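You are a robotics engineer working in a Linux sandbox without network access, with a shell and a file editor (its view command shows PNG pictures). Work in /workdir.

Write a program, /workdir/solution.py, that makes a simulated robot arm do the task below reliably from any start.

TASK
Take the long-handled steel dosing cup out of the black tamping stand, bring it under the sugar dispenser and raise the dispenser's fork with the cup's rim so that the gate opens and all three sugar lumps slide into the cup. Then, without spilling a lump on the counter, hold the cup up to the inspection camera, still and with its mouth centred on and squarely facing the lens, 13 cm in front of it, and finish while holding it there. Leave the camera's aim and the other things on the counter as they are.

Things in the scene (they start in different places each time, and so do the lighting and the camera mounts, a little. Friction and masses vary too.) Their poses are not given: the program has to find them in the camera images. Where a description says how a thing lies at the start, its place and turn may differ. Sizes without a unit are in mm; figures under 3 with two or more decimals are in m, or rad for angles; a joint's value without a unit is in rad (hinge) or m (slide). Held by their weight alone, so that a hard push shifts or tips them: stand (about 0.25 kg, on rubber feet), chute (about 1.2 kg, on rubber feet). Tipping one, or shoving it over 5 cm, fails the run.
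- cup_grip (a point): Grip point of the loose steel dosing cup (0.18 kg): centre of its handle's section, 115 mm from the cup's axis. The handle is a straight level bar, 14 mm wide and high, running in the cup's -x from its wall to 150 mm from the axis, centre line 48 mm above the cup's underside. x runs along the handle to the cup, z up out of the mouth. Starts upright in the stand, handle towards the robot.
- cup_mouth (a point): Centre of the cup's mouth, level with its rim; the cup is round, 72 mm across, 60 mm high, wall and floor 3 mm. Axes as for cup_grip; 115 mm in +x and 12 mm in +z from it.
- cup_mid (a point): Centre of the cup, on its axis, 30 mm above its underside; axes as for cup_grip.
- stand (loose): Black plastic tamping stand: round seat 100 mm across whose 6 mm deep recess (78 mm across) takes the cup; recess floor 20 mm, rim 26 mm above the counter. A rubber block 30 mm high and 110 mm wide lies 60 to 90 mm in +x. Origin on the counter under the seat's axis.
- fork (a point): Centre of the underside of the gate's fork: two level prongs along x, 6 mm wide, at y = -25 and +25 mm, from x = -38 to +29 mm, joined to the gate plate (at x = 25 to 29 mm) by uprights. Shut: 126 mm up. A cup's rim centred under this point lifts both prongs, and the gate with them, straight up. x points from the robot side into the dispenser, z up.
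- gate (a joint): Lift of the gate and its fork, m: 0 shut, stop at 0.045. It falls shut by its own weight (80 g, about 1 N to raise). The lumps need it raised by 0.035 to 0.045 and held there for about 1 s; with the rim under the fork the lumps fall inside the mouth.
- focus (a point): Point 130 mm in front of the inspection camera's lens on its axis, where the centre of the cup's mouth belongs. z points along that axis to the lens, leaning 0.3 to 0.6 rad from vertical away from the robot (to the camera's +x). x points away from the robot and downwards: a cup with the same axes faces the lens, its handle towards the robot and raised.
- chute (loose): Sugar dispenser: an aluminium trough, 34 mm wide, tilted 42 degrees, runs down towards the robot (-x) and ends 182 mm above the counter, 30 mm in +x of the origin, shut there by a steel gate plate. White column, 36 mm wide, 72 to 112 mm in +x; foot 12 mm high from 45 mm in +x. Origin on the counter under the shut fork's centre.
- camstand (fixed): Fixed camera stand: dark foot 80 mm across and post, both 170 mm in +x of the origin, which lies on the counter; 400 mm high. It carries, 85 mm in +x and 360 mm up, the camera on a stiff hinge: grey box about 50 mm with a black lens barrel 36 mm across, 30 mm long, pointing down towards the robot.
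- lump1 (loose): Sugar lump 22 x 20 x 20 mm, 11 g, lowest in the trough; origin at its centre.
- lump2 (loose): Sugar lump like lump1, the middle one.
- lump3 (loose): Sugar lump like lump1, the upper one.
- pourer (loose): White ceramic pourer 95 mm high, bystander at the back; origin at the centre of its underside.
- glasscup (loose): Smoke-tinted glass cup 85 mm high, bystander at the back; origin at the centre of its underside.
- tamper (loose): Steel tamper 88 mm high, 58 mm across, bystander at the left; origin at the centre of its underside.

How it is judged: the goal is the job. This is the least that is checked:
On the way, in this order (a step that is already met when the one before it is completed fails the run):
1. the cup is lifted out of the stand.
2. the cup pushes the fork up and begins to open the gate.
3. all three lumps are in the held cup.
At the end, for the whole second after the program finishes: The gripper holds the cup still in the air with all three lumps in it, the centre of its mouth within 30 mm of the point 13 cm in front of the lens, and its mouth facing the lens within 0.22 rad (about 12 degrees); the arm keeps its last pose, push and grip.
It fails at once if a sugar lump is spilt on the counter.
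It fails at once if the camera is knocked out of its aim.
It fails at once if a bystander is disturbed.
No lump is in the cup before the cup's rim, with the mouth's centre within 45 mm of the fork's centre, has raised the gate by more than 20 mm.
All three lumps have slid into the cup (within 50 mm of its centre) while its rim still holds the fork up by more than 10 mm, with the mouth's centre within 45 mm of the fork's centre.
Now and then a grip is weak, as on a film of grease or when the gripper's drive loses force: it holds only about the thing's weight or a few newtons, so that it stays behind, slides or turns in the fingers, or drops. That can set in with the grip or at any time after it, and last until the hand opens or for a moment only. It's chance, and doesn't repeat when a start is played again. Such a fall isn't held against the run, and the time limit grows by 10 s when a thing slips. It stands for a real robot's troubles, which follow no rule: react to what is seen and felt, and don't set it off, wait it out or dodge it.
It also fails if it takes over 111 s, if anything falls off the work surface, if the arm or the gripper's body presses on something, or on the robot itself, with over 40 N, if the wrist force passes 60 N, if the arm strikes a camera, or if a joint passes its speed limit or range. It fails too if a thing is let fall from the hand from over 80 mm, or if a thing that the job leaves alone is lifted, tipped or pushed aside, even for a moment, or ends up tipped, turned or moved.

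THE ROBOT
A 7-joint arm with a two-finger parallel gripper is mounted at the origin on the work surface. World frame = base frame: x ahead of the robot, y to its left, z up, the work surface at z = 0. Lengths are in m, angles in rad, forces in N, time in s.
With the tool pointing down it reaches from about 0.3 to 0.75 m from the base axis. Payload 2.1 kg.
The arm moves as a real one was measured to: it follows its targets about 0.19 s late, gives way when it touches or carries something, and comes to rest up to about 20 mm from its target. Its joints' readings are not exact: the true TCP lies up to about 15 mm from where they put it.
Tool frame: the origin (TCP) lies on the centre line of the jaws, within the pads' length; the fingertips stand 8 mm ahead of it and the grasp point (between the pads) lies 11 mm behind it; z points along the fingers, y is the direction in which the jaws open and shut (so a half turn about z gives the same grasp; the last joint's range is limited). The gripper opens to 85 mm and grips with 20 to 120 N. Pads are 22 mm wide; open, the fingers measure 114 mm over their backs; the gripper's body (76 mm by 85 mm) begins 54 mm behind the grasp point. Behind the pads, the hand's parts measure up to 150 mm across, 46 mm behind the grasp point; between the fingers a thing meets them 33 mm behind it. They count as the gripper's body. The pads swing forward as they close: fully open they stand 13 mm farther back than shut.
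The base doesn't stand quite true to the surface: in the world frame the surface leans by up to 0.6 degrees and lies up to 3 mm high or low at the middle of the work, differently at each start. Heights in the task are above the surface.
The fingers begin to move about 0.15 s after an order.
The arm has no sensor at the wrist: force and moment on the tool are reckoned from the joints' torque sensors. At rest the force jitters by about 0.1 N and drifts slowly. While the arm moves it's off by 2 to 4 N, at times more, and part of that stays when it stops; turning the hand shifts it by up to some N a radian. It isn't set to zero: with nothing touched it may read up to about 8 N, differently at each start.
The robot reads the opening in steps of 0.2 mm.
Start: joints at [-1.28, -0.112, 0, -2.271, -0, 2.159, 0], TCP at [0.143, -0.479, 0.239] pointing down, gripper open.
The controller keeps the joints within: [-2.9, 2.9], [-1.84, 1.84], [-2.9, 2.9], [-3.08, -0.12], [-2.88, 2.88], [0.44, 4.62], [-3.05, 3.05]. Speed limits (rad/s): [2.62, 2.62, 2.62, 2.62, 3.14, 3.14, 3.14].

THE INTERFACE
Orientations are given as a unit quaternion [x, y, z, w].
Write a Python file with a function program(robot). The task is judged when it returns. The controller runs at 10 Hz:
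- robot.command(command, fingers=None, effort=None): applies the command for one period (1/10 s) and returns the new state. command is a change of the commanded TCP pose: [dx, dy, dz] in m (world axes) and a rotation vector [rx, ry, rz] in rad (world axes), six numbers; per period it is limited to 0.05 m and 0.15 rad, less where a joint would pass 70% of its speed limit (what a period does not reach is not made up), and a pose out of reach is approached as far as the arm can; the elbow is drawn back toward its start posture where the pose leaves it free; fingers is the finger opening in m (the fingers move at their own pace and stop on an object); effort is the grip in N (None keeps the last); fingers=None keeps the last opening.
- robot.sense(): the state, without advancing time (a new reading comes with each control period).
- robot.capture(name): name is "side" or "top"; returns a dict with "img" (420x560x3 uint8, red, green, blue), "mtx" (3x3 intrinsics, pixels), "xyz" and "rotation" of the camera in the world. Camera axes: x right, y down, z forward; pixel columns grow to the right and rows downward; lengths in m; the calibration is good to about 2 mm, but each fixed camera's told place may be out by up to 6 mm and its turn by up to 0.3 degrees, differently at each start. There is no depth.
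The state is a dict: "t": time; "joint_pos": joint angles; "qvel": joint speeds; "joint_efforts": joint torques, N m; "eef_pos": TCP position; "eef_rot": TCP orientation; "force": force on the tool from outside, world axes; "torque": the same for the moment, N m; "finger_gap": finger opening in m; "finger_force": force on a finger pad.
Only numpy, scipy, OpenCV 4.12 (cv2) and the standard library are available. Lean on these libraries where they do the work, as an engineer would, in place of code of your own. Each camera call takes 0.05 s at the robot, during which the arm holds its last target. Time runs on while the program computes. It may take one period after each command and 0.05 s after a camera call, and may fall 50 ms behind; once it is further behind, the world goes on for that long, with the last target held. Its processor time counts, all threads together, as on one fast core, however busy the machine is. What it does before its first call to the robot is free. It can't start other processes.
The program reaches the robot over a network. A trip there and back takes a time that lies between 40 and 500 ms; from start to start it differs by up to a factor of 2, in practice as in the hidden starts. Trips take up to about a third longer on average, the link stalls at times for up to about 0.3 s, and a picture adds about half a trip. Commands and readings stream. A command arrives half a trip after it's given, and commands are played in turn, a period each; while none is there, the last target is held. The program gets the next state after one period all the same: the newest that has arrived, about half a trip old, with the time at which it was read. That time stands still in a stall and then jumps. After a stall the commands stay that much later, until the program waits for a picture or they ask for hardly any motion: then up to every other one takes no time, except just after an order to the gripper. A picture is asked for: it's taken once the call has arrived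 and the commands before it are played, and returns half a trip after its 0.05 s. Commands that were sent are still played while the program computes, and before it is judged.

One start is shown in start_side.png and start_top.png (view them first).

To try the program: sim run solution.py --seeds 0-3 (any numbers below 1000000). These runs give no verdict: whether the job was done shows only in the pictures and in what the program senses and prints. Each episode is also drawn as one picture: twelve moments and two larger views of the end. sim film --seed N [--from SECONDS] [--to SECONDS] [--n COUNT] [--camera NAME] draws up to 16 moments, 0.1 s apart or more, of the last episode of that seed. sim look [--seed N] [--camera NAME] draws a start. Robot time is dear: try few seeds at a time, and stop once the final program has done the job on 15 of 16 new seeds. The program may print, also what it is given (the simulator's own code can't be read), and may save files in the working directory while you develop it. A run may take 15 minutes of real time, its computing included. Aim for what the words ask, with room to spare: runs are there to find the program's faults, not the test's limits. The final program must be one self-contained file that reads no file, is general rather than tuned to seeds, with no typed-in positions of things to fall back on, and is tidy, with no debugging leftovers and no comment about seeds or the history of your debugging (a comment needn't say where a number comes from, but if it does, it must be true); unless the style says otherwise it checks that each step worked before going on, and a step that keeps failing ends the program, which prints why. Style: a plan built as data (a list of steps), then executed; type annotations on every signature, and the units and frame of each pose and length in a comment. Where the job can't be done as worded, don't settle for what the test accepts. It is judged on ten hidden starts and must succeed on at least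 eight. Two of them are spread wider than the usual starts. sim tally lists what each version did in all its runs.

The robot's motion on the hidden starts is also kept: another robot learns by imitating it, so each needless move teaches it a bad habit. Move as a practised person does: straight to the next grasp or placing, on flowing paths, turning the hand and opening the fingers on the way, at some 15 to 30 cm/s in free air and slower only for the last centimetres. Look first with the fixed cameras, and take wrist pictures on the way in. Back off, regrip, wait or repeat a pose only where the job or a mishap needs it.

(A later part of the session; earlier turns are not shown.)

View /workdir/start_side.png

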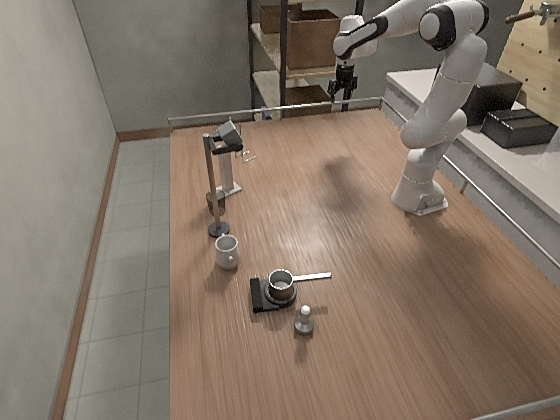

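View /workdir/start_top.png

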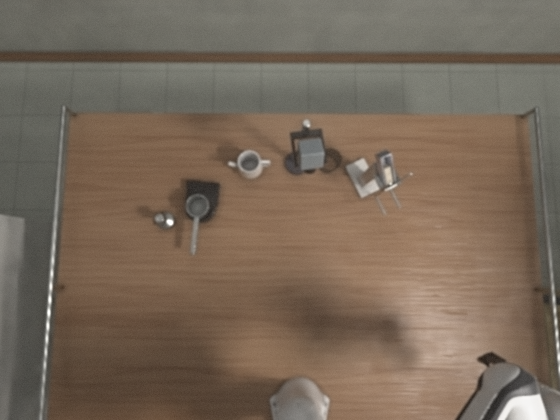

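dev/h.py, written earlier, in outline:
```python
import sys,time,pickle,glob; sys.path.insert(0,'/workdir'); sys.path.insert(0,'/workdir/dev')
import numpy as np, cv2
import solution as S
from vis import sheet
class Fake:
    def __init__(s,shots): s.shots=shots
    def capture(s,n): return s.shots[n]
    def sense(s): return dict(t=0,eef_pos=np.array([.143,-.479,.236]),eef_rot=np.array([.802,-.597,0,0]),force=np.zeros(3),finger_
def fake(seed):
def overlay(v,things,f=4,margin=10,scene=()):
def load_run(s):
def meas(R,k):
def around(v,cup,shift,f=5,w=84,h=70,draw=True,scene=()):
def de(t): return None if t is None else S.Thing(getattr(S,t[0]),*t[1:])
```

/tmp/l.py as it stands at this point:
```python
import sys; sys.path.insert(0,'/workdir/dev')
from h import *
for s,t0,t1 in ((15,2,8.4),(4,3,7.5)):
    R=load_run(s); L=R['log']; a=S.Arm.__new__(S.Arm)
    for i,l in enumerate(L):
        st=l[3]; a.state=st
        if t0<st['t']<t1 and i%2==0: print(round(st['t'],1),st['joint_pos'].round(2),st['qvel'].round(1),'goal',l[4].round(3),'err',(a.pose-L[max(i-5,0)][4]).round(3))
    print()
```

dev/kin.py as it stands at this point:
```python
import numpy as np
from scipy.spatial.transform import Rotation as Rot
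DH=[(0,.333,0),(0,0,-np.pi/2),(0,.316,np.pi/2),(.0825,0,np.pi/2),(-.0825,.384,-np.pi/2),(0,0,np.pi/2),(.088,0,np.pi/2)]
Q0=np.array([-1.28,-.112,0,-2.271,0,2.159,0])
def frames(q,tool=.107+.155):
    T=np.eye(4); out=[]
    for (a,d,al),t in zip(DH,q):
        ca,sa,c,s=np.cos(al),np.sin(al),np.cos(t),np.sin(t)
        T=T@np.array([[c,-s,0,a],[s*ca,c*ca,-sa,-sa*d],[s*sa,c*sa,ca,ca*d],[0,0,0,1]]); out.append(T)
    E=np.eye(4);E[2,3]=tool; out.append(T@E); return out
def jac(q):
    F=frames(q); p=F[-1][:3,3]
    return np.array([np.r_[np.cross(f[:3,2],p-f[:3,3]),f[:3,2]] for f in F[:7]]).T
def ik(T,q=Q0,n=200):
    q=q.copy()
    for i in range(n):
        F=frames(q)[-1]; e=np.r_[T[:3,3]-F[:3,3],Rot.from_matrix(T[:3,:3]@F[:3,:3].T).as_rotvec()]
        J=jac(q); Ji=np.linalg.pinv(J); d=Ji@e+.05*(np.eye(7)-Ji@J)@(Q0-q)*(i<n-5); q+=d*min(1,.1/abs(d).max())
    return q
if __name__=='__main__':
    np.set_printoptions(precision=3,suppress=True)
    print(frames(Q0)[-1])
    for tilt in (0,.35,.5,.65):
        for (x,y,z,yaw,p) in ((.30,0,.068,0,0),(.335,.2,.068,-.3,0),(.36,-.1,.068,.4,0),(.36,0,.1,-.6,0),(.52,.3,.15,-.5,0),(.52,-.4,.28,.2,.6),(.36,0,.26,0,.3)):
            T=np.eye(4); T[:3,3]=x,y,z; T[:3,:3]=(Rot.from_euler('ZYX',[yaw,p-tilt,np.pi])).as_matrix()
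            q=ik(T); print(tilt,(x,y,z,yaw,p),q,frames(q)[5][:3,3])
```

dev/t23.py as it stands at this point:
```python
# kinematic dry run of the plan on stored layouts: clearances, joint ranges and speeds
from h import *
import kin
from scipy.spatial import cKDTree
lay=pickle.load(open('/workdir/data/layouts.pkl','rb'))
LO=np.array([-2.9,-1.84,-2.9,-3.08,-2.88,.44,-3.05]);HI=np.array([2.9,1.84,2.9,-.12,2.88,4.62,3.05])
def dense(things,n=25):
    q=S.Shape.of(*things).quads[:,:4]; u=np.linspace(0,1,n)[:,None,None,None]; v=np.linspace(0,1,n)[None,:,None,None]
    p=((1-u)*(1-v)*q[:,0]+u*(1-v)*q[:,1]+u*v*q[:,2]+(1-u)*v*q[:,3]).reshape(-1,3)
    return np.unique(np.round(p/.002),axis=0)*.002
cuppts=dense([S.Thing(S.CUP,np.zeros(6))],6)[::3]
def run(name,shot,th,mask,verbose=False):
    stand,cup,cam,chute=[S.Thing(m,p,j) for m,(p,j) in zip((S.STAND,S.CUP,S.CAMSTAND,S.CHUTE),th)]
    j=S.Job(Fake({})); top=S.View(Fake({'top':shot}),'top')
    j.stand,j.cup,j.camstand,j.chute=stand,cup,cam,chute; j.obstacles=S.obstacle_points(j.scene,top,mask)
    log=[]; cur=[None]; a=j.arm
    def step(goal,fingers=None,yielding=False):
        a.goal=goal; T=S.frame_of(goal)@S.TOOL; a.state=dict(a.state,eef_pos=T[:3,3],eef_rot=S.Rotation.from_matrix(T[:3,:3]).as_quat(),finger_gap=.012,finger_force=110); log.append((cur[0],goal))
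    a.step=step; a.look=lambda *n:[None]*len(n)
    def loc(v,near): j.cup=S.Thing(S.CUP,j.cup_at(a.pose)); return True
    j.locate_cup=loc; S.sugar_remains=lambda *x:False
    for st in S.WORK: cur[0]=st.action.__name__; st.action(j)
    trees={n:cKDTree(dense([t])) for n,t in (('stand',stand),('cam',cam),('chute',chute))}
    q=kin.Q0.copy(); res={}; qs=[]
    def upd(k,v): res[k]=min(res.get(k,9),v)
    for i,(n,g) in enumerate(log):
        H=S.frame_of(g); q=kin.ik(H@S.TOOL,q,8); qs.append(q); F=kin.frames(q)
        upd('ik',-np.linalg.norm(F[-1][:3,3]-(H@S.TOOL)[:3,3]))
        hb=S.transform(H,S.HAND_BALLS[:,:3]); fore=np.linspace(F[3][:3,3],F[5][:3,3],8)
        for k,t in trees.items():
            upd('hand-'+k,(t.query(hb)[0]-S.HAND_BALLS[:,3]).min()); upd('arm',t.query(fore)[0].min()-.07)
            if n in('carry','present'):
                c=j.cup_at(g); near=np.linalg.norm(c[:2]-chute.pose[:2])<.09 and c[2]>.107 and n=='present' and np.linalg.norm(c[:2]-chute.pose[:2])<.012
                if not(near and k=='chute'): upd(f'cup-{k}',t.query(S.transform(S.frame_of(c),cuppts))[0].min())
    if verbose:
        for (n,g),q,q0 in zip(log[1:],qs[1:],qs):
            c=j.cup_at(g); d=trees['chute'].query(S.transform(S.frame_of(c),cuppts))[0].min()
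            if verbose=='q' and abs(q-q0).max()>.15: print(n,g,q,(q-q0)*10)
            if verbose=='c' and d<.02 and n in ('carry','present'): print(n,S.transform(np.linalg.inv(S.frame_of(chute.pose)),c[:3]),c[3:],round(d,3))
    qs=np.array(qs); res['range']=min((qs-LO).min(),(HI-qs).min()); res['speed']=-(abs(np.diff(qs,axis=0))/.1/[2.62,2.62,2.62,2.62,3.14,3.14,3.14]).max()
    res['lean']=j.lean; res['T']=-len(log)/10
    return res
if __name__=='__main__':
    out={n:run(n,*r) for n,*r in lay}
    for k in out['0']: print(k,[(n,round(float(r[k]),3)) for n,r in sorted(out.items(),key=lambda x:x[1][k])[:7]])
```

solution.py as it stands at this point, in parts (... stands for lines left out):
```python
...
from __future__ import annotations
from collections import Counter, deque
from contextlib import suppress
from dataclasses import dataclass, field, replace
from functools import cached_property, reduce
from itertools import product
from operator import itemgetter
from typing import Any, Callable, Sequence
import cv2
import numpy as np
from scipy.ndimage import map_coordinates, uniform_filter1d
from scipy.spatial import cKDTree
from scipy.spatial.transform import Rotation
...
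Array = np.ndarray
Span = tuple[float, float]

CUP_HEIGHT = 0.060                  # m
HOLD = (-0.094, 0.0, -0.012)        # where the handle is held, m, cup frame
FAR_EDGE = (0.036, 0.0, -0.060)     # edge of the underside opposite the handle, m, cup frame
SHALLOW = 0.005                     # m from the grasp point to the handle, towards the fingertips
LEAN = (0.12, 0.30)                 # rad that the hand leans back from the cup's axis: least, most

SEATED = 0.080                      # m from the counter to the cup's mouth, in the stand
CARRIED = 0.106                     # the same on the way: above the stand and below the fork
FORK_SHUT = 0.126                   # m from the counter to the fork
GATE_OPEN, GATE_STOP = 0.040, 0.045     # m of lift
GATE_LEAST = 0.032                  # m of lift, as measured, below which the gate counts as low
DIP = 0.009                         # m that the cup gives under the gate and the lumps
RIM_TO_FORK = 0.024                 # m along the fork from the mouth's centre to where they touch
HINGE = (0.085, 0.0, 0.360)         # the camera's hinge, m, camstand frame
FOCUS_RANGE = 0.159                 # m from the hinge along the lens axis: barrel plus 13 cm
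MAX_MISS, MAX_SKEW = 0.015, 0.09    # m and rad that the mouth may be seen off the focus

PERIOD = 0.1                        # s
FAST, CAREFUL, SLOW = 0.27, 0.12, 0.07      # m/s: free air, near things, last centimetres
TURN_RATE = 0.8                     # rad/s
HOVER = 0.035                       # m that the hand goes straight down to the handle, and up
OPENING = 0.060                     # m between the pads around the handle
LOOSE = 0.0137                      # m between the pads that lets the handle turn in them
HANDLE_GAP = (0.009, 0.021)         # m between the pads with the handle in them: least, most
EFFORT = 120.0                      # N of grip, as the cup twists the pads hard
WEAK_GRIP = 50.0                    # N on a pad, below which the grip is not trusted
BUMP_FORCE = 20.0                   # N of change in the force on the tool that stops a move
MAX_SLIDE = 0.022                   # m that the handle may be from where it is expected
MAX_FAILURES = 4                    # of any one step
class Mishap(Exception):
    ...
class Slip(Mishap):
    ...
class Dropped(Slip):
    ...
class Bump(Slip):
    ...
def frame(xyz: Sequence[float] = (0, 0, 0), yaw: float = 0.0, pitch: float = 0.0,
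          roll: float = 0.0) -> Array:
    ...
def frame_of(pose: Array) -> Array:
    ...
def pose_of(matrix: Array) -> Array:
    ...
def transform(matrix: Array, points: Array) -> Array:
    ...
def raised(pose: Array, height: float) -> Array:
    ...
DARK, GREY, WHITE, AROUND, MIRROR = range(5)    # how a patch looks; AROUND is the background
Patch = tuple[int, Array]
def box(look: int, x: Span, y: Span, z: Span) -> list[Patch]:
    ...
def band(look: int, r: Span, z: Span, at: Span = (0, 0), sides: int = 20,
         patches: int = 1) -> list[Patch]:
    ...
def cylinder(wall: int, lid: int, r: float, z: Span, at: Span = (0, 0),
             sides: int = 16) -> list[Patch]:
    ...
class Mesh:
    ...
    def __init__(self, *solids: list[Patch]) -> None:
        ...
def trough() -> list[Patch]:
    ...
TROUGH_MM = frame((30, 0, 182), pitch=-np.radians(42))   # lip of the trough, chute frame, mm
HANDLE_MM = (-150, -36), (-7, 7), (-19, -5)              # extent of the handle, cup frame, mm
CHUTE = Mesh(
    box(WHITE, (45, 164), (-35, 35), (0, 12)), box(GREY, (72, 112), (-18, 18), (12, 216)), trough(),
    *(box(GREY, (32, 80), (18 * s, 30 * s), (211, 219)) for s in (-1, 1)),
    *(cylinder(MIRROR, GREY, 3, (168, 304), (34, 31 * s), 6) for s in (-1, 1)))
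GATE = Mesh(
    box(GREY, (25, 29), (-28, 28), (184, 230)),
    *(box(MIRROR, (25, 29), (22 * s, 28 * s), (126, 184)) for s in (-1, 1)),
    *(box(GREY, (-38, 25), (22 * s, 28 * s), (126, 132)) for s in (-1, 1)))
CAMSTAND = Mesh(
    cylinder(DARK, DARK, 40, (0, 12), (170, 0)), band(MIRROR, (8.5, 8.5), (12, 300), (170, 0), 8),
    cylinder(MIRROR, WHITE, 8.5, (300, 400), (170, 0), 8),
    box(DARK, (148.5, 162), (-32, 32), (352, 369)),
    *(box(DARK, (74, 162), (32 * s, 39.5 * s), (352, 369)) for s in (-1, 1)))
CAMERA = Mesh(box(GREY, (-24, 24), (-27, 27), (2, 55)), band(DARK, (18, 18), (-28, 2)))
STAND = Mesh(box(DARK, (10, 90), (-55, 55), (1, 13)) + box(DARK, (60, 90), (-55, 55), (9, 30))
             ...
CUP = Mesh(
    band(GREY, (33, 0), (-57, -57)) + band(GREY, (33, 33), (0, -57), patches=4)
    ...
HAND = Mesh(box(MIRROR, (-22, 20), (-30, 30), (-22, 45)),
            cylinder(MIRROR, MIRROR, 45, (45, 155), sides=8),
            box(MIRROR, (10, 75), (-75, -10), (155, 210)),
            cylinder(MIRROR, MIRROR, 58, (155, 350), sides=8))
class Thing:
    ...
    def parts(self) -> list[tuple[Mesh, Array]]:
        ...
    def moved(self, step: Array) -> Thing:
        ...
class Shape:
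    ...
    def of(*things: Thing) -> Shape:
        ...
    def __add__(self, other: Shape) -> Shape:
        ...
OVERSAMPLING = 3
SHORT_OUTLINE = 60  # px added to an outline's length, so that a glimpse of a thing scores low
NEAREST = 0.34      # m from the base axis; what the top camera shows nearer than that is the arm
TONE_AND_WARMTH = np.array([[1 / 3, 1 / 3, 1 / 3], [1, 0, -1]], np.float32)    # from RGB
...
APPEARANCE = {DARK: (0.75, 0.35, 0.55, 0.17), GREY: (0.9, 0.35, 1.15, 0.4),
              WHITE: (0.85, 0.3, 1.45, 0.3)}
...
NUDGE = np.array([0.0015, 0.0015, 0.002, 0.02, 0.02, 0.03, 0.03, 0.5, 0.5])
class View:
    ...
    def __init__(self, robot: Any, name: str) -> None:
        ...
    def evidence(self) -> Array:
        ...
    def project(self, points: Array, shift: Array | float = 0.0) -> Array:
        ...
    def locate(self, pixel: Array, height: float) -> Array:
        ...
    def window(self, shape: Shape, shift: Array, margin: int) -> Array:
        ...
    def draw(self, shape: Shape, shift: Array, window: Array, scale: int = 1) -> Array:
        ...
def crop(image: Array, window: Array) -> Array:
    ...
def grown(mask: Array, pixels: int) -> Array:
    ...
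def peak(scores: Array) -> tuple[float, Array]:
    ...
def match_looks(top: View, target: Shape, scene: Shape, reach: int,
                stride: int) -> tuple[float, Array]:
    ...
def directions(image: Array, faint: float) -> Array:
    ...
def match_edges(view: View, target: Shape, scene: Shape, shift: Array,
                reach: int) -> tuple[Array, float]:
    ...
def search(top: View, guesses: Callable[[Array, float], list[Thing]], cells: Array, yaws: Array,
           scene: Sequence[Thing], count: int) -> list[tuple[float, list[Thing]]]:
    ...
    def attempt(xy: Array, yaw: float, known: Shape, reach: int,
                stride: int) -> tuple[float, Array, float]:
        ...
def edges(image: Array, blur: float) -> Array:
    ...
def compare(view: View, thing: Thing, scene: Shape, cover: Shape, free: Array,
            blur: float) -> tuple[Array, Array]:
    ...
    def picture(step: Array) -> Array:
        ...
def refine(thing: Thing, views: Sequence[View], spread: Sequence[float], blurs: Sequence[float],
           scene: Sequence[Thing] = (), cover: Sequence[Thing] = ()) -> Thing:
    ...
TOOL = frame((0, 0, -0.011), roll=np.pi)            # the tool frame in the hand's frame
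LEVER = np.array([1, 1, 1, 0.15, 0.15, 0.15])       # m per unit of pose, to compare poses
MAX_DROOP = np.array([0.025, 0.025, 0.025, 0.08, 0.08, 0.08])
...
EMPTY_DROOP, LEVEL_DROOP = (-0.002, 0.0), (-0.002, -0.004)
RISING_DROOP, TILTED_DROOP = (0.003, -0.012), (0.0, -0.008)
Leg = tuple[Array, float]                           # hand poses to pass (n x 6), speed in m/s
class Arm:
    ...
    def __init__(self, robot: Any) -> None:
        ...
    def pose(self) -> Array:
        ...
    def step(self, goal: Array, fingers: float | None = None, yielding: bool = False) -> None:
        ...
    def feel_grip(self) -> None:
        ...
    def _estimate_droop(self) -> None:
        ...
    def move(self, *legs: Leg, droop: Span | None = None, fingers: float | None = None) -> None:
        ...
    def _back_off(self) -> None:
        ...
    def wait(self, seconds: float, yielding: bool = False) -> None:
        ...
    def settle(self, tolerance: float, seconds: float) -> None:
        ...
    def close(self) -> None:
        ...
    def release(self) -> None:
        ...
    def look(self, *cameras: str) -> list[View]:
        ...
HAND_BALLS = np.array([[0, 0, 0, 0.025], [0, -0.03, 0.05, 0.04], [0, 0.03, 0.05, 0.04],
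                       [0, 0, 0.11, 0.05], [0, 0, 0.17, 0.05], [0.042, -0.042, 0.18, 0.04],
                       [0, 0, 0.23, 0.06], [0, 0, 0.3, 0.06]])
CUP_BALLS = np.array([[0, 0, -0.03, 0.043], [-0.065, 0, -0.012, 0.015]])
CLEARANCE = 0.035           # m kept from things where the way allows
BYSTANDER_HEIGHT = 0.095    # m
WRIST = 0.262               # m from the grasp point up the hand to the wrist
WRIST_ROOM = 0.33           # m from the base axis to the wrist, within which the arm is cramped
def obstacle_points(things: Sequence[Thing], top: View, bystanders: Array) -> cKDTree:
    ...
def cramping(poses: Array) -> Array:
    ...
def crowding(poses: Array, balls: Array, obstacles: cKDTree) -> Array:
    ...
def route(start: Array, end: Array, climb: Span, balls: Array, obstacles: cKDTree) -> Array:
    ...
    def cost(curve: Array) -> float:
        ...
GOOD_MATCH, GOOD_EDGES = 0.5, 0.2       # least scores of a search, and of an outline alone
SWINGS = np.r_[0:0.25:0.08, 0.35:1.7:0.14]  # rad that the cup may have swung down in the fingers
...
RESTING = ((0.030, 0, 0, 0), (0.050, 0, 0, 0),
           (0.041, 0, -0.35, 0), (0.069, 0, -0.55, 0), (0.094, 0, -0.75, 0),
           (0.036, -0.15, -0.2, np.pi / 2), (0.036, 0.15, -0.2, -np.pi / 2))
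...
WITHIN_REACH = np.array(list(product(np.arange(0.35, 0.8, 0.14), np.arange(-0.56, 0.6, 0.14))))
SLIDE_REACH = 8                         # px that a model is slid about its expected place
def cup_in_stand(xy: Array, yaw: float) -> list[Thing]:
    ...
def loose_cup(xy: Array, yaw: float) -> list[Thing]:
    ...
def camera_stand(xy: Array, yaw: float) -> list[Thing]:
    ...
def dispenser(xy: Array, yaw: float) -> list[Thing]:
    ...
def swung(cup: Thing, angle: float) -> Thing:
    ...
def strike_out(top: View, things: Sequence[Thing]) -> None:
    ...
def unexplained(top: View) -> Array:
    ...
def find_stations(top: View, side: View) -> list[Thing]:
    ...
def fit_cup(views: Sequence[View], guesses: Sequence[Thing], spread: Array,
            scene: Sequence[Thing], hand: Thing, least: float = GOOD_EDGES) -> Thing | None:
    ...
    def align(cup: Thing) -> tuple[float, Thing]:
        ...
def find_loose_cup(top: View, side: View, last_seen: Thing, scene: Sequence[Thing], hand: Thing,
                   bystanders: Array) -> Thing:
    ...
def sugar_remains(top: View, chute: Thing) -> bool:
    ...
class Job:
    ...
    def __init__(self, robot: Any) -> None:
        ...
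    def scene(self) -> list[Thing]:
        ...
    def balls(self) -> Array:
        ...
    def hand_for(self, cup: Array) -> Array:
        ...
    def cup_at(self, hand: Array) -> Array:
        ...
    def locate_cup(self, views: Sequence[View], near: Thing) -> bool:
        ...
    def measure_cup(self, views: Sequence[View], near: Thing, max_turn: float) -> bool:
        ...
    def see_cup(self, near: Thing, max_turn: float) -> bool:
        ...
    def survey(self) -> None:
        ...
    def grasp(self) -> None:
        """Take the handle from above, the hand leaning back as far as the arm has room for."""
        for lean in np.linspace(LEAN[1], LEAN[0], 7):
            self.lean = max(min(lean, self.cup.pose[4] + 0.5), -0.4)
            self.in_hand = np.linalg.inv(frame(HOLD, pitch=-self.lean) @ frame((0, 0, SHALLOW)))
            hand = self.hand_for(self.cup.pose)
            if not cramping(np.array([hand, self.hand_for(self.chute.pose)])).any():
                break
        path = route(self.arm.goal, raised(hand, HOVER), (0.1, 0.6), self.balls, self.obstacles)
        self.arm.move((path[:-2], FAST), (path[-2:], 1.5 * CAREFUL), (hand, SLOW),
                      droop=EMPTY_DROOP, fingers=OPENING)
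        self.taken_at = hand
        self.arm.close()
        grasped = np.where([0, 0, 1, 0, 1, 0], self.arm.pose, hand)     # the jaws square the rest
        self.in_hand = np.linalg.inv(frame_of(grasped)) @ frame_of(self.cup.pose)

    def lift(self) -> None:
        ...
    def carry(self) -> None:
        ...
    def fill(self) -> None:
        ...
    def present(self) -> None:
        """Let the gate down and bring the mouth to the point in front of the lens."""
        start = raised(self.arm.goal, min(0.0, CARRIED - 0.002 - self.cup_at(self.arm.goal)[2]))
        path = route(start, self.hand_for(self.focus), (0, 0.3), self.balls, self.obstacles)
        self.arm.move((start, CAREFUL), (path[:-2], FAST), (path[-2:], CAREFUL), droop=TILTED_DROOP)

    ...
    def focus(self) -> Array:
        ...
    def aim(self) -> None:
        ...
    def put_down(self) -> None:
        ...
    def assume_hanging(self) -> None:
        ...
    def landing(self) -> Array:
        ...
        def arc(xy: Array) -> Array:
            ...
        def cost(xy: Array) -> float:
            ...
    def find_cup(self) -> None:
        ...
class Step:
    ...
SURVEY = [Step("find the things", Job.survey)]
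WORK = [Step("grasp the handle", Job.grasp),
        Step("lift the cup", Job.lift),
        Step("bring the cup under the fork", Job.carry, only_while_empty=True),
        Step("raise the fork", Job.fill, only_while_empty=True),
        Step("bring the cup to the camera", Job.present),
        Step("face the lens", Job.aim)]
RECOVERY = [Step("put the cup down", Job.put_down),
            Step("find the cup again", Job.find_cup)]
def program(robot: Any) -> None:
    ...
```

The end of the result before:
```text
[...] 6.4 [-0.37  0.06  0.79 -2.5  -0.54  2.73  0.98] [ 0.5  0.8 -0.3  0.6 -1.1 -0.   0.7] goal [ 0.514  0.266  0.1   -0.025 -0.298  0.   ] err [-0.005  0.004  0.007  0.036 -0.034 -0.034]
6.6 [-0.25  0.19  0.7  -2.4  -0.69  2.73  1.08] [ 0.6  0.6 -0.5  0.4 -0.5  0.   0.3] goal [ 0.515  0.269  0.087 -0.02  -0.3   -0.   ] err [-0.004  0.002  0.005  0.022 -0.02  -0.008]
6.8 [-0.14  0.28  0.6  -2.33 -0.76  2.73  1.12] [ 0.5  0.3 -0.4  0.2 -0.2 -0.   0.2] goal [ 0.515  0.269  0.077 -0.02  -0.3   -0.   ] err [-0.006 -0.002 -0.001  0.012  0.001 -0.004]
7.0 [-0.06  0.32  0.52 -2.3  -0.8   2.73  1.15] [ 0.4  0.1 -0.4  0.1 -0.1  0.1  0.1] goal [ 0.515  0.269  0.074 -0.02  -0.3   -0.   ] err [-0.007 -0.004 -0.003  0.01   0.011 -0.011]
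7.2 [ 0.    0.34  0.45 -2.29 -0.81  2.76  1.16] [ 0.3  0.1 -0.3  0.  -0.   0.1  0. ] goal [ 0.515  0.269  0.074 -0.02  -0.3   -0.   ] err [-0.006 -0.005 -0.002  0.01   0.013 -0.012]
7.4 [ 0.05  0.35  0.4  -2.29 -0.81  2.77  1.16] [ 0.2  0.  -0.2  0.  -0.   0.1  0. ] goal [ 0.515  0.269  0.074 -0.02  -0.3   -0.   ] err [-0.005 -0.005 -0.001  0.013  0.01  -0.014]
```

```bash
cd /workdir/dev && cat > /tmp/l.py <<'E'
import sys; sys.path.insert(0,'/workdir/dev')
from h import *
for s in range(4,16):
    R=load_run(s); L=R['log']; a=S.Arm.__new__(S.Arm)
    r=np.array([(abs(l[3]['qvel'])/(.7*np.array([2.62]*4+[3.14]*3))).max() for l in L]); i=r.argmax(); print('seed',s,r.max().round(2))
    if r.max()>.7:
      for k in range(i-4,i+5,2):
        st=L[k][3]; a.state=st
        print('  ',round(st['t'],1),st['joint_pos'].round(2),st['qvel'].round(1),'pose',a.pose.round(2))
E
OMP_NUM_THREADS=1 python3 /tmp/l.py
```

```text
seed 4 0.87
   10.7 [ 0.2   0.14  0.08 -2.51 -0.38  2.9   0.57] [-0.4 -0.3 -0.1 -0.5  0.6  0.3 -1.3] pose [ 0.51  0.16  0.1   0.07 -0.28 -0.02]
   10.9 [ 0.13  0.09  0.06 -2.6  -0.21  2.96  0.29] [-0.3 -0.2 -0.1 -0.4  1.1  0.2 -1.7] pose [ 0.5   0.1   0.1   0.1  -0.28 -0.01]
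   11.1 [ 0.07  0.06  0.03 -2.65  0.04  2.98 -0.08] [-0.2 -0.1 -0.2 -0.2  1.3  0.  -1.9] pose [ 0.49  0.05  0.1   0.14 -0.27 -0.  ]
   11.3 [ 0.02  0.05 -0.   -2.66  0.28  2.98 -0.43] [-0.2  0.  -0.2 -0.   0.9 -0.  -1.5] pose [ 0.49 -0.    0.1   0.18 -0.28 -0.  ]
   12.8 [-0.05  0.06 -0.03 -2.64  0.44  2.97 -0.74] [-0.  0. -0. -0. -0. -0. -0.] pose [ 0.49 -0.06  0.1   0.23 -0.3  -0.02]
seed 5 0.83
   9.0 [-0.55  0.02  0.36 -2.7   0.21  3.   -0.25] [ 0.2 -0.1  0.3 -0.2 -0.8  0.2  1.3] pose [ 0.47 -0.1   0.11 -0.16 -0.29  0.02]
   9.2 [-0.53 -0.    0.43 -2.73  0.01  3.03  0.05] [-0.  -0.1  0.4 -0.1 -1.2  0.1  1.7] pose [ 0.47 -0.05  0.11 -0.16 -0.3   0.02]
   9.4 [-0.53 -0.01  0.52 -2.73 -0.26  3.03  0.4 ] [ 0.  -0.   0.4  0.  -1.4  0.   1.8] pose [ 0.47  0.01  0.11 -0.16 -0.3   0.01]
   9.6 [-0.52 -0.    0.59 -2.72 -0.53  3.02  0.75] [ 0.2  0.1  0.2  0.2 -1.2 -0.1  1.5] pose [ 0.47  0.06  0.11 -0.16 -0.33  0.01]
   9.8 [-0.44  0.03  0.61 -2.66 -0.71  2.97  1.01] [ 0.5  0.2  0.   0.4 -0.7 -0.4  1.1] pose [ 0.47  0.11  0.11 -0.16 -0.34  0.01]
seed 6 0.94
   27.7 [ 0.49  0.15 -0.01 -2.44 -0.68  2.86  1.13] [ 0.   0.  -0.2 -0.2 -0.1  0.3  0. ] pose [ 0.48  0.26  0.12 -0.02 -0.37 -0.  ]
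   27.9 [ 0.48  0.13 -0.03 -2.51 -0.66  2.9   1.08] [-0.2 -0.3 -0.1 -0.4  0.6  0.1 -0.9] pose [ 0.47  0.24  0.11 -0.01 -0.34 -0.  ]
   28.1 [ 0.44  0.05 -0.05 -2.59 -0.41  2.9   0.75] [-0.1 -0.5 -0.2 -0.3  1.6 -0.2 -2.1] pose [ 0.47  0.2   0.12  0.01 -0.3   0.01]
   28.3 [ 0.43 -0.05 -0.12 -2.6  -0.16  2.76  0.4 ] [-0.  -0.5 -0.4  0.2  0.8 -1.  -1.4] pose [ 0.47  0.15  0.15  0.05 -0.23  0.01]
   28.5 [ 0.41 -0.12 -0.19 -2.51 -0.06  2.51  0.19] [-0.1 -0.2 -0.2  0.7  0.3 -1.4 -0.8] pose [ 0.47  0.11  0.18  0.08 -0.12  0.01]
seed 7 0.53
seed 8 0.81
   9.5 [ 0.16  0.12  0.08 -2.58 -0.38  2.97  0.54] [-0.4 -0.2 -0.2 -0.4  0.7  0.3 -1.2] pose [ 0.49  0.13  0.1   0.05 -0.28 -0.01]
   9.7 [ 0.09  0.08  0.05 -2.65 -0.2   3.01  0.28] [-0.3 -0.2 -0.1 -0.3  1.1  0.2 -1.5] pose [ 0.49  0.08  0.1   0.06 -0.28 -0.  ]
   9.9 [ 0.05  0.05  0.01 -2.7   0.06  3.03 -0.06] [-0.2 -0.1 -0.2 -0.1  1.4  0.  -1.8] pose [ 0.48  0.03  0.1   0.06 -0.28  0.01]
   10.1 [ 0.02  0.04 -0.04 -2.7   0.32  3.03 -0.41] [-0.2 -0.  -0.3  0.   1.2  0.  -1.6] pose [ 0.47 -0.03  0.1   0.07 -0.29  0.01]
   10.3 [-0.03  0.04 -0.09 -2.7   0.51  3.03 -0.69] [-0.3  0.  -0.2  0.1  0.7 -0.1 -1.2] pose [ 0.47 -0.08  0.1   0.08 -0.31 -0.01]
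seed 9 0.71
   31.6 [-0.13  0.79  0.2  -1.26  0.15  2.06 -1.5 ] [-0.   0.7  0.1  1.2 -0.1 -0.9 -0.5] pose [ 0.76  0.06  0.15  1.43 -0.28  0.01]
   31.8 [-0.13  0.93  0.21 -1.    0.13  1.89 -1.6 ] [ 0.1  0.7  0.1  1.3 -0.2 -0.8 -0.4] pose [ 0.77  0.06  0.15  1.56 -0.29  0.03]
   32.0 [-0.11  1.07  0.23 -0.74  0.1   1.77 -1.65] [ 0.1  0.7  0.   1.3 -0.  -0.7  0. ] pose [ 0.79  0.07  0.15  1.64 -0.3   0.02]
   32.2 [-0.09  1.2   0.23 -0.51  0.1   1.65 -1.63] [ 0.   0.4  0.   0.7  0.1 -0.3 -0. ] pose [ 0.79  0.06  0.15  1.62 -0.32  0.03]
   32.4 [-0.09  1.23  0.25 -0.47  0.09  1.64 -1.65] [-0.   0.1  0.2  0.2 -0.2 -0.  -0.2] pose [ 0.79  0.06  0.15  1.63 -0.33  0.03]
seed 10 0.57
seed 11 0.63
seed 12 0.78
   21.1 [-0.43 -0.21 -0.41 -3.06  0.74  2.56 -2.57] [-0.1  0.   0.1 -0.   0.   0.  -0. ] pose [ 0.21 -0.12  0.05  1.05 -0.5   0.01]
   21.3 [-0.46 -0.21 -0.38 -3.06  0.74  2.56 -2.57] [-0.3  0.   0.3  0.  -0.   0.   0. ] pose [ 0.21 -0.12  0.05  1.06 -0.49  0.01]
   21.5 [-0.61 -0.23 -0.22 -3.06  0.74  2.52 -2.57] [-1.4 -0.2  1.4  0.  -0.  -0.5  0. ] pose [ 0.2  -0.12  0.05  1.07 -0.49  0.02]
   21.7 [-0.87 -0.3   0.05 -3.05  0.74  2.4  -2.56] [-1.  -0.5  0.9  0.   0.  -0.6  0.1] pose [ 0.21 -0.12  0.07  1.08 -0.5   0.02]
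   21.9 [-0.98 -0.41  0.14 -3.05  0.73  2.29 -2.53] [-0.2 -0.6  0.1  0.  -0.2 -0.4  0.3] pose [ 0.21 -0.12  0.09  1.08 -0.51  0.01]
seed 13 1.01
   8.5 [-0.69  0.21  0.24 -2.47  0.23  2.93 -0.51] [ 0.4 -0.5  0.1 -0.7 -0.   0.4  0.6] pose [ 0.49 -0.24  0.09 -0.17 -0.28  0.02]
   8.7 [-0.61  0.12  0.25 -2.61  0.2   3.   -0.33] [ 0.5 -0.4  0.  -0.6 -0.7  0.3  1.4] pose [ 0.47 -0.18  0.09 -0.23 -0.28  0.02]
   8.9 [-0.54  0.05  0.26 -2.7  -0.06  3.04  0.06] [ 0.1 -0.2  0.2 -0.3 -1.7  0.1  2.2] pose [ 0.46 -0.13  0.09 -0.28 -0.28  0.01]
   9.1 [-0.53  0.03  0.3  -2.72 -0.38  3.04  0.48] [ 0.1  0.   0.2  0.  -1.4 -0.   1.8] pose [ 0.46 -0.08  0.1  -0.33 -0.3   0.  ]
   10.4 [-0.44  0.06  0.28 -2.67 -0.59  3.01  0.79] [ 0. -0. -0. -0. -0. -0. -0.] pose [ 0.48 -0.04  0.1  -0.39 -0.32  0.01]
seed 14 0.36
seed 15 1.03
   29.3 [ 0.38 -0.04 -0.2  -2.73 -0.58  2.84  1.12] [-0.4 -0.2 -0.5 -0.3  0.   0.5 -1.5] pose [ 0.43  0.09  0.1  -0.38 -0.25 -0.02]
   29.5 [ 0.33 -0.06 -0.31 -2.78 -0.54  2.93  0.77] [-0.1 -0.1 -0.7 -0.2  0.6  0.4 -2. ] pose [ 0.43  0.03  0.1  -0.23 -0.26 -0.02]
   29.7 [ 0.36 -0.06 -0.47 -2.8  -0.34  2.99  0.34] [ 0.4  0.  -0.9 -0.   1.3  0.1 -2.3] pose [ 0.44 -0.02  0.1  -0.11 -0.26 -0.02]
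   29.9 [ 0.49 -0.06 -0.67 -2.79 -0.06  3.   -0.11] [ 0.8 -0.  -1.1  0.1  1.5 -0.  -2.2] pose [ 0.44 -0.07  0.1  -0.01 -0.26 -0.01]
   30.1 [ 0.66 -0.06 -0.88 -2.76  0.26  2.99 -0.55] [ 0.7  0.1 -0.9  0.3  1.7 -0.3 -2.2] pose [ 0.44 -0.1   0.1   0.08 -0.28  0.  ]
```

```bash
cd /workdir/dev && cat >> kin.py <<'E'
def ctl(T,q,k=.1,w5=0.):
    q=q.copy(); J=jac(q); g=np.zeros(7); g[2]=-q[2]; g[4]=-w5*q[4]
    q+=k*(np.eye(7)-np.linalg.pinv(J)@J)@g
    return ik(T,q,4)
E
cat > /tmp/l.py <<'E'
import sys; sys.path.insert(0,'/workdir/dev')
from h import *
import kin
for s in (4,5,8,11,13):
    R=load_run(s); L=R['log'][:125]; q=np.array([l[3]['joint_pos'] for l in L]); qv=np.array([l[3]['qvel'] for l in L])
    print(s,'max qvel',abs(qv).max(0))
    for k,w in ((.05,0),(.1,0),(.15,0),(.25,0),(.1,.5)):
        qq=kin.Q0.copy(); out=[]
        for l in L:
            qq=kin.ctl(S.frame_of(l[4]-l[5])@S.TOOL,qq,k,w); out.append(qq)
        out=np.array(out); print('   ',k,w,'rms q3',np.sqrt(((out[:-5,2]-q[5:len(out),2])**2).mean()).round(3),'vmax',(abs(np.diff(out,axis=0))*10).max(0))
E
OMP_NUM_THREADS=1 python3 /tmp/l.py
```

```text
4 max qvel [0.622 0.807 0.488 0.564 1.585 0.378 1.903]
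    0.05 0 rms q3 0.264 vmax [0.722 0.913 0.57  0.628 1.862 0.431 2.064]
    0.1 0 rms q3 0.107 vmax [0.638 0.742 0.517 0.586 1.517 0.406 2.054]
    0.15 0 rms q3 0.127 vmax [0.619 0.672 0.499 0.569 1.5   0.404 2.041]
    0.25 0 rms q3 0.192 vmax [0.647 0.62  0.477 0.569 1.489 0.402 2.033]
    0.1 0.5 rms q3 0.108 vmax [0.64  0.721 0.454 0.58  1.476 0.4   2.023]
5 max qvel [0.655 0.441 0.438 0.516 1.421 0.557 1.823]
    0.05 0 rms q3 0.101 vmax [0.513 0.455 0.371 0.518 1.701 0.633 2.009]
    0.1 0 rms q3 0.146 vmax [0.516 0.451 0.313 0.518 1.68  0.63  1.993]
    0.15 0 rms q3 0.191 vmax [0.516 0.448 0.278 0.521 1.67  0.629 1.985]
    0.25 0 rms q3 0.233 vmax [0.525 0.444 0.237 0.523 1.663 0.629 1.98 ]
    0.1 0.5 rms q3 0.142 vmax [0.586 0.451 0.272 0.515 1.692 0.629 2.002]
8 max qvel [0.6   0.747 0.491 0.55  1.536 0.382 1.78 ]
    0.05 0 rms q3 0.26 vmax [0.709 0.858 0.51  0.569 1.876 0.366 2.013]
    0.1 0 rms q3 0.121 vmax [0.63  0.707 0.404 0.569 1.672 0.337 1.996]
    0.15 0 rms q3 0.136 vmax [0.612 0.643 0.383 0.569 1.65  0.334 1.979]
    0.25 0 rms q3 0.196 vmax [0.648 0.598 0.325 0.569 1.637 0.326 1.969]
    0.1 0.5 rms q3 0.126 vmax [0.634 0.687 0.424 0.569 1.623 0.335 1.959]
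11 max qvel [1.122 0.843 1.093 0.619 0.665 1.395 0.72 ]
    0.05 0 rms q3 0.13 vmax [2.713 0.821 2.772 0.762 1.135 1.447 1.118]
    0.1 0 rms q3 0.461 vmax [0.605 0.808 0.647 0.749 1.69  1.443 1.386]
    0.15 0 rms q3 0.584 vmax [0.633 0.808 0.537 0.75  1.48  1.443 1.486]
    0.25 0 rms q3 0.676 vmax [0.673 0.809 0.495 0.751 1.394 1.443 1.422]
    0.1 0.5 rms q3 0.485 vmax [0.625 0.808 0.626 0.749 1.57  1.443 1.326]
13 max qvel [0.467 0.46  0.257 0.748 1.708 0.48  2.215]
    0.05 0 rms q3 0.094 vmax [0.836 0.612 0.579 0.774 2.326 0.543 2.789]
    0.1 0 rms q3 0.147 vmax [0.825 0.615 0.585 0.776 2.398 0.544 2.842]
    0.15 0 rms q3 0.172 vmax [0.805 0.615 0.574 0.778 2.44  0.543 2.874]
    0.25 0 rms q3 0.192 vmax [0.762 0.615 0.54  0.78  2.482 0.541 2.905]
    0.1 0.5 rms q3 0.131 vmax [0.845 0.619 0.63  0.775 2.355 0.542 2.811]
```

```bash
cd /workdir/dev && sed -i 's/q=kin.ik(H@S.TOOL,q,8)/q=kin.ctl(H@S.TOOL,q,.09)/; s#/.1/\[2.62,2.62,2.62,2.62,3.14,3.14,3.14\]#/.07/[2.62,2.62,2.62,2.62,3.14,3.14,3.14]#' t23.py && sed -i 's/self.hand_for(self.focus), (0, 0.3)/self.hand_for(self.focus), (0, 0.1)/' ../solution.py && cat > /tmp/l.py <<'E'
import sys; sys.path.insert(0,'/workdir/dev')
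from t23 import *
lean,fast=map(float,sys.argv[1:])
S.LEAN=(.12,lean); S.FAST=fast
out={n:run(n,*r) for n,*r in lay}
print('== lean',lean,'fast',fast,'clipped',sum(r['speed']<-1 for r in out.values()))
for k in ('speed','hand-cam','hand-chute','cup-chute','cup-stand','range'): print(k,[(n,round(float(r[k]),3)) for n,r in sorted(out.items(),key=lambda x:x[1][k])[:7]])
E
nproc; for a in "0.3 0.27" "0.22 0.27" "0.22 0.23" "0.18 0.25"; do OMP_NUM_THREADS=1 python3 /tmp/l.py $a > "/tmp/o_${a// /_}.txt" & done; wait; cat /tmp/o_*.txt
```

```text
4
== lean 0.18 fast 0.25 clipped 0
speed [('157', -0.882), ('21', -0.75), ('125', -0.725), ('102', -0.711), ('152', -0.7), ('13', -0.686), ('10', -0.682)]
hand-cam [('133', 0.022), ('102', 0.022), ('105', 0.022), ('116', 0.022), ('137', 0.023), ('6', 0.023), ('20', 0.023)]
hand-chute [('101', 0.022), ('157', 0.024), ('13', 0.024), ('102', 0.025), ('21', 0.025), ('4', 0.025), ('9', 0.025)]
cup-chute [('139', 0.007), ('16', 0.008), ('143', 0.01), ('105', 0.011), ('128', 0.013), ('140', 0.015), ('6', 0.015)]
cup-stand [('3', 0.018), ('125', 0.019), ('156', 0.019), ('136', 0.02), ('126', 0.023), ('119', 0.023), ('159', 0.023)]
range [('124', 0.137), ('133', 0.149), ('11', 0.174), ('14', 0.183), ('7', 0.185), ('154', 0.191), ('18', 0.191)]
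== lean 0.22 fast 0.23 clipped 1
speed [('157', -1.02), ('102', -0.855), ('125', -0.762), ('152', -0.758), ('13', -0.74), ('21', -0.739), ('121', -0.713)]
hand-cam [('124', 0.024), ('118', 0.029), ('11', 0.029), ('133', 0.03), ('102', 0.03), ('123', 0.03), ('105', 0.03)]
hand-chute [('101', 0.024), ('124', 0.025), ('157', 0.026), ('13', 0.026), ('122', 0.027), ('126', 0.027), ('11', 0.027)]
cup-chute [('139', 0.008), ('16', 0.01), ('143', 0.011), ('105', 0.012), ('128', 0.013), ('118', 0.014), ('148', 0.015)]
cup-stand [('3', 0.017), ('156', 0.019), ('136', 0.019), ('125', 0.021), ('126', 0.022), ('19', 0.023), ('119', 0.023)]
range [('124', 0.13), ('14', 0.154), ('11', 0.155), ('7', 0.16), ('137', 0.169), ('125', 0.175), ('143', 0.175)]
== lean 0.22 fast 0.27 clipped 1
speed [('157', -1.022), ('102', -0.966), ('125', -0.868), ('152', -0.868), ('13', -0.857), ('21', -0.845), ('121', -0.815)]
hand-cam [('124', 0.024), ('118', 0.029), ('11', 0.029), ('133', 0.03), ('102', 0.03), ('123', 0.03), ('105', 0.03)]
hand-chute [('101', 0.024), ('124', 0.025), ('157', 0.026), ('13', 0.026), ('122', 0.027), ('126', 0.027), ('11', 0.027)]
cup-chute [('16', 0.007), ('139', 0.008), ('143', 0.01), ('128', 0.011), ('138', 0.012), ('13', 0.012), ('105', 0.012)]
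cup-stand [('3', 0.017), ('156', 0.019), ('136', 0.02), ('125', 0.02), ('126', 0.022), ('119', 0.022), ('159', 0.023)]
range [('124', 0.133), ('11', 0.155), ('14', 0.156), ('7', 0.161), ('137', 0.171), ('125', 0.175), ('143', 0.176)]
== lean 0.3 fast 0.27 clipped 20
speed [('18', -1.639), ('133', -1.634), ('152', -1.417), ('102', -1.409), ('15', -1.366), ('112', -1.309), ('141', -1.306)]
hand-cam [('124', 0.023), ('11', 0.031), ('118', 0.033), ('7', 0.034), ('111', 0.034), ('148', 0.039), ('123', 0.04)]
hand-chute [('156', 0.024), ('101', 0.025), ('124', 0.025), ('150', 0.028), ('136', 0.028), ('16', 0.029), ('7', 0.03)]
cup-chute [('16', 0.009), ('143', 0.01), ('139', 0.011), ('128', 0.011), ('138', 0.012), ('105', 0.012), ('148', 0.013)]
cup-stand [('3', 0.017), ('125', 0.018), ('156', 0.02), ('136', 0.02), ('149', 0.022), ('119', 0.022), ('126', 0.023)]
range [('11', 0.138), ('124', 0.138), ('14', 0.146), ('7', 0.148), ('18', 0.149), ('137', 0.153), ('2', 0.155)]
```

```bash
cd /workdir && sed -i 's/^LEAN = (0.12, 0.30) /LEAN = (0.12, 0.20) /; s/^FAST, CAREFUL, SLOW = 0.27/FAST, CAREFUL, SLOW = 0.25/; s/np.linspace(LEAN\[1\], LEAN\[0\], 7)/np.linspace(LEAN[1], LEAN[0], 5)/' solution.py && cd dev && cat > t24.py <<'E'
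# true droop (measured - commanded, delay removed) along a run, in radial/tangential/up, yaw/pitch/roll
from h import *
for s in sys.argv[1:]:
    R=load_run(s); L=R['log']; a=S.Arm.__new__(S.Arm); ps=[]
    for l in L: a.state=l[3]; ps.append(a.pose)
    ps=np.array(ps); cmd=np.array([l[4]-l[5] for l in L]); g=np.array([l[4] for l in L])
    marks=sorted({k for _,_,_,k in R['shots']})
    def rad(d,p): u=p[:2]/np.linalg.norm(p[:2]); return (np.r_[d[:2]@u,u[0]*d[1]-u[1]*d[0],d[2:]]*1000).round().astype(int)
    print('seed',s)
    for n,c,st,k in R['shots']:
        if n=='side' and k>0: a.state=st; print('   shot',round(st['t'],1),'r',np.hypot(*g[k-1,:2]).round(2),'droop',rad(a.pose-cmd[k-1],g[k-1]),'used',rad(L[k-1][5],g[k-1]))
    for k0 in marks[1:-1]:
        seg=range(k0,min(k0+26,len(L)-10))
        if np.linalg.norm(g[seg[-1],:2]-g[k0,:2])<.1: continue
        out=[]
        for d in (.03,.07,.15):
            j=next((j for j in seg if np.linalg.norm(g[j,:2]-g[k0,:2])>d),None)
            if j is None: continue
            m=j+np.argmin(np.linalg.norm(ps[j:j+10,:2]-g[j,:2],axis=1)); cz=lambda p:p[2]-.1*np.sin(p[4])
            out.append(f"{rad(ps[m]-cmd[j],g[j])[[0,2,4]]} cupz err {1000*(cz(ps[m])-cz(g[j])):.0f}")
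        print('   move from',k0,*out)
E
OMP_NUM_THREADS=1 python3 t24.py 4 5 7 8 10 11 13
```

```text
seed 4
   shot 9.4 r 0.58 droop [ 8  3 -8 -9 -5 17] used [-2  1 -4 -8  6 -6]
   shot 12.0 r 0.5 droop [ -5  -1  -3  -9  -2 -12] used [ 4  5 -9 -8 -2 12]
   shot 15.4 r 0.51 droop [  6   2 -12  12   1  -3] used [ 1  0 -6  7 -1 -6]
   shot 18.0 r 0.51 droop [  0   0 -11 -13  34  16] used [  3   0 -11  -4  16   4]
   shot 23.3 r 0.62 droop [ -1   1  -7  16 -19   7] used [ -2   1  -7  12 -13   8]
   move from 61 [  4 -13  15] cupz err -6 [ 17 -11  18] cupz err -4 [ 12 -11  25] cupz err -4
   move from 101 [-5 -3 17] cupz err 8 [-2 -1 16] cupz err 11
   move from 114 [-5 -3 17] cupz err 8 [-2 -1 16] cupz err 11 [-3  5 14] cupz err 16
seed 5
   shot 7.4 r 0.57 droop [ 3 -1 -8  4 -8 -5] used [ -4  -1  -2 -11   9   9]
   shot 10.9 r 0.59 droop [-5  2 -5 20  4  8] used [ 1 -3 -9  3 -5 -2]
   shot 14.1 r 0.59 droop [  9   2 -12  -9  -4  10] used [ 3  2 -8 -8  1 13]
   shot 16.5 r 0.58 droop [  1   1 -11  13  30 -21] used [  3   2 -11   8  18 -10]
   shot 21.6 r 0.52 droop [ -2  -1  -6 -11 -14 -13] used [ -3  -1  -7  -7  -8 -12]
   move from 43 [  9 -15   7] cupz err -8 [  9 -13  17] cupz err -6 [  6 -10  21] cupz err -4
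   move from 94 [ -1 -10  19] cupz err 2 [  6 -16  21] cupz err -4
   move from 107 [  3 -13  18] cupz err -2 [  6 -16  21] cupz err -4 [ 10 -10  14] cupz err 1
seed 7
   shot 7.5 r 0.53 droop [ 3 -1 -9 -1 -7 -4] used [-3 -1 -2 -9  7  7]
   shot 9.8 r 0.38 droop [-2  3 -5 19 29 14] used [ 2 -1 -9  2 -3  0]
   shot 12.7 r 0.39 droop [ -4  -2 -10  11   1   1] used [-2  0 -7 12  7  7]
   shot 14.9 r 0.39 droop [ -3   2 -10   1  46   3] used [ -2   1 -10  10  11   2]
   shot 19.8 r 0.56 droop [ -1  -2  -8  12 -22  -2] used [-2  0 -8 14 -6  0]
   move from 44 [ 12 -15   6] cupz err -8 [ 13 -13  18] cupz err -7 [  9 -11  26] cupz err -4
   move from 97 [-11  -5  15] cupz err 5 [-9 -6  5] cupz err 5 [-9 -5 -3] cupz err 7
seed 8
   shot 8.2 r 0.56 droop [ 7  4 -9 -9 -2 18] used [  4   0 -11   0   0   0]
   shot 11.6 r 0.57 droop [ -5  -2  -6 -19   4  -6] used [-2  0 -4  0  0  0]
   shot 14.7 r 0.58 droop [ -1  -2 -15  10   1  -5] used [  1  -2 -11   7   1  -5]
   shot 17.0 r 0.58 droop [  4  -1 -14 -15  25  18] used [  3  -1 -12  -9   2   8]
   shot 21.5 r 0.55 droop [ -1   2  -8  17 -15  19] used [ -2   2  -7  13 -10  16]
   move from 58 [  2 -14  20] cupz err -12 [  4 -14  25] cupz err -13 [  3 -12  29] cupz err -11
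   move from 107 [ -1 -13  24] cupz err -12 [  6 -15  37] cupz err -15
   move from 120 [ -1 -13  24] cupz err -12 [  6 -15  37] cupz err -15 [  0 -23 -19] cupz err -16
seed 10
   shot 7.3 r 0.59 droop [  7   0  -7 -11 -12   3] used [  4   0 -11   0   0   0]
   shot 9.7 r 0.53 droop [-6  0 -9  5 25  5] used [-2  0 -4  0  0  0]
   shot 13.2 r 0.53 droop [ -2  -1 -13 -11   0  -3] used [  1   0 -11  -8   0   0]
   shot 18.0 r 0.63 droop [  0  -3  -7  21 -20  -2] used [ -1  -2  -6  17 -18  -3]
   move from 45 [  4 -12  18] cupz err -10 [  7 -14  22] cupz err -12 [  6 -11  24] cupz err -9
   move from 82 [-7 -7 24] cupz err -5 [-6 -8 12] cupz err -5 [-7  0  2] cupz err 4
seed 11
   shot 7.8 r 0.43 droop [  4   5  -7 -12   7  23] used [  4   0 -11   0   0   0]
   shot 10.8 r 0.58 droop [ -1   3  -9 -14 -13  10] used [-2  0 -4  0  0  0]
   shot 14.0 r 0.58 droop [  9   2 -18 -13  -2   6] used [  9   2 -12  -8  -2   4]
   shot 18.2 r 0.4 droop [  6   4 -16 -20  -5   9] used [  4   3 -12 -16  -6   5]
   shot 19.8 r 0.4 droop [  9   4 -14 -20  -3   9] used [  6   2 -12 -22  -8   8]
   move from 56 [ 6 -5 12] cupz err -2 [ 7 -7 22] cupz err -6 [ 2 -6 20] cupz err -4
   move from 103 [ -3 -22  37] cupz err -21 [  1 -21  41] cupz err -21 [ 4 -7 58] cupz err -8
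seed 13
   shot 6.7 r 0.61 droop [  6   0  -8 -10  -9   0] used [  3   0 -12   0   0   0]
   shot 9.7 r 0.49 droop [-5 -2 -2 14  2 15] used [-2  0 -4  0  0  0]
   shot 12.9 r 0.49 droop [  5  -3 -11  -3   6   5] used [  5  -3 -11  -4   7   7]
   shot 15.8 r 0.54 droop [-6 -2 -4 -4 -9  6] used [-1  0 -8  5  4 -4]
   shot 19.4 r 0.51 droop [  7  -6  17  -3 -36  14] used [  4  -7  14   7 -42   2]
   shot 25.4 r 0.39 droop [  6  -7  -1  -4 -12 -10] used [  6  -1   1   9 -24   3]
   shot 30.1 r 0.49 droop [ 4 -2 -8 -2 -4  4] used [  3   0 -12   0   0   0]
   shot 33.1 r 0.62 droop [ -4  -6  -7  -8 -18  -9] used [ -3  -6  -7  -7 -14  -8]
   move from 43 [  9 -15  14] cupz err -13 [ 14 -17  19] cupz err -15 [ 10 -13  27] cupz err -11
   move from 82 [-12  -6  24] cupz err -0 [-7 -4  0] cupz err 4 [-6 -6 -5] cupz err 3
   move from 165 [ -2   9 -13] cupz err 10 [ -8  10 -18] cupz err 11 [ -3  -6 -18] cupz err -4
   move from 201 [ 4  7 30] cupz err 13 [ 3 16 35] cupz err 20 [1 6 1] cupz err 14
```

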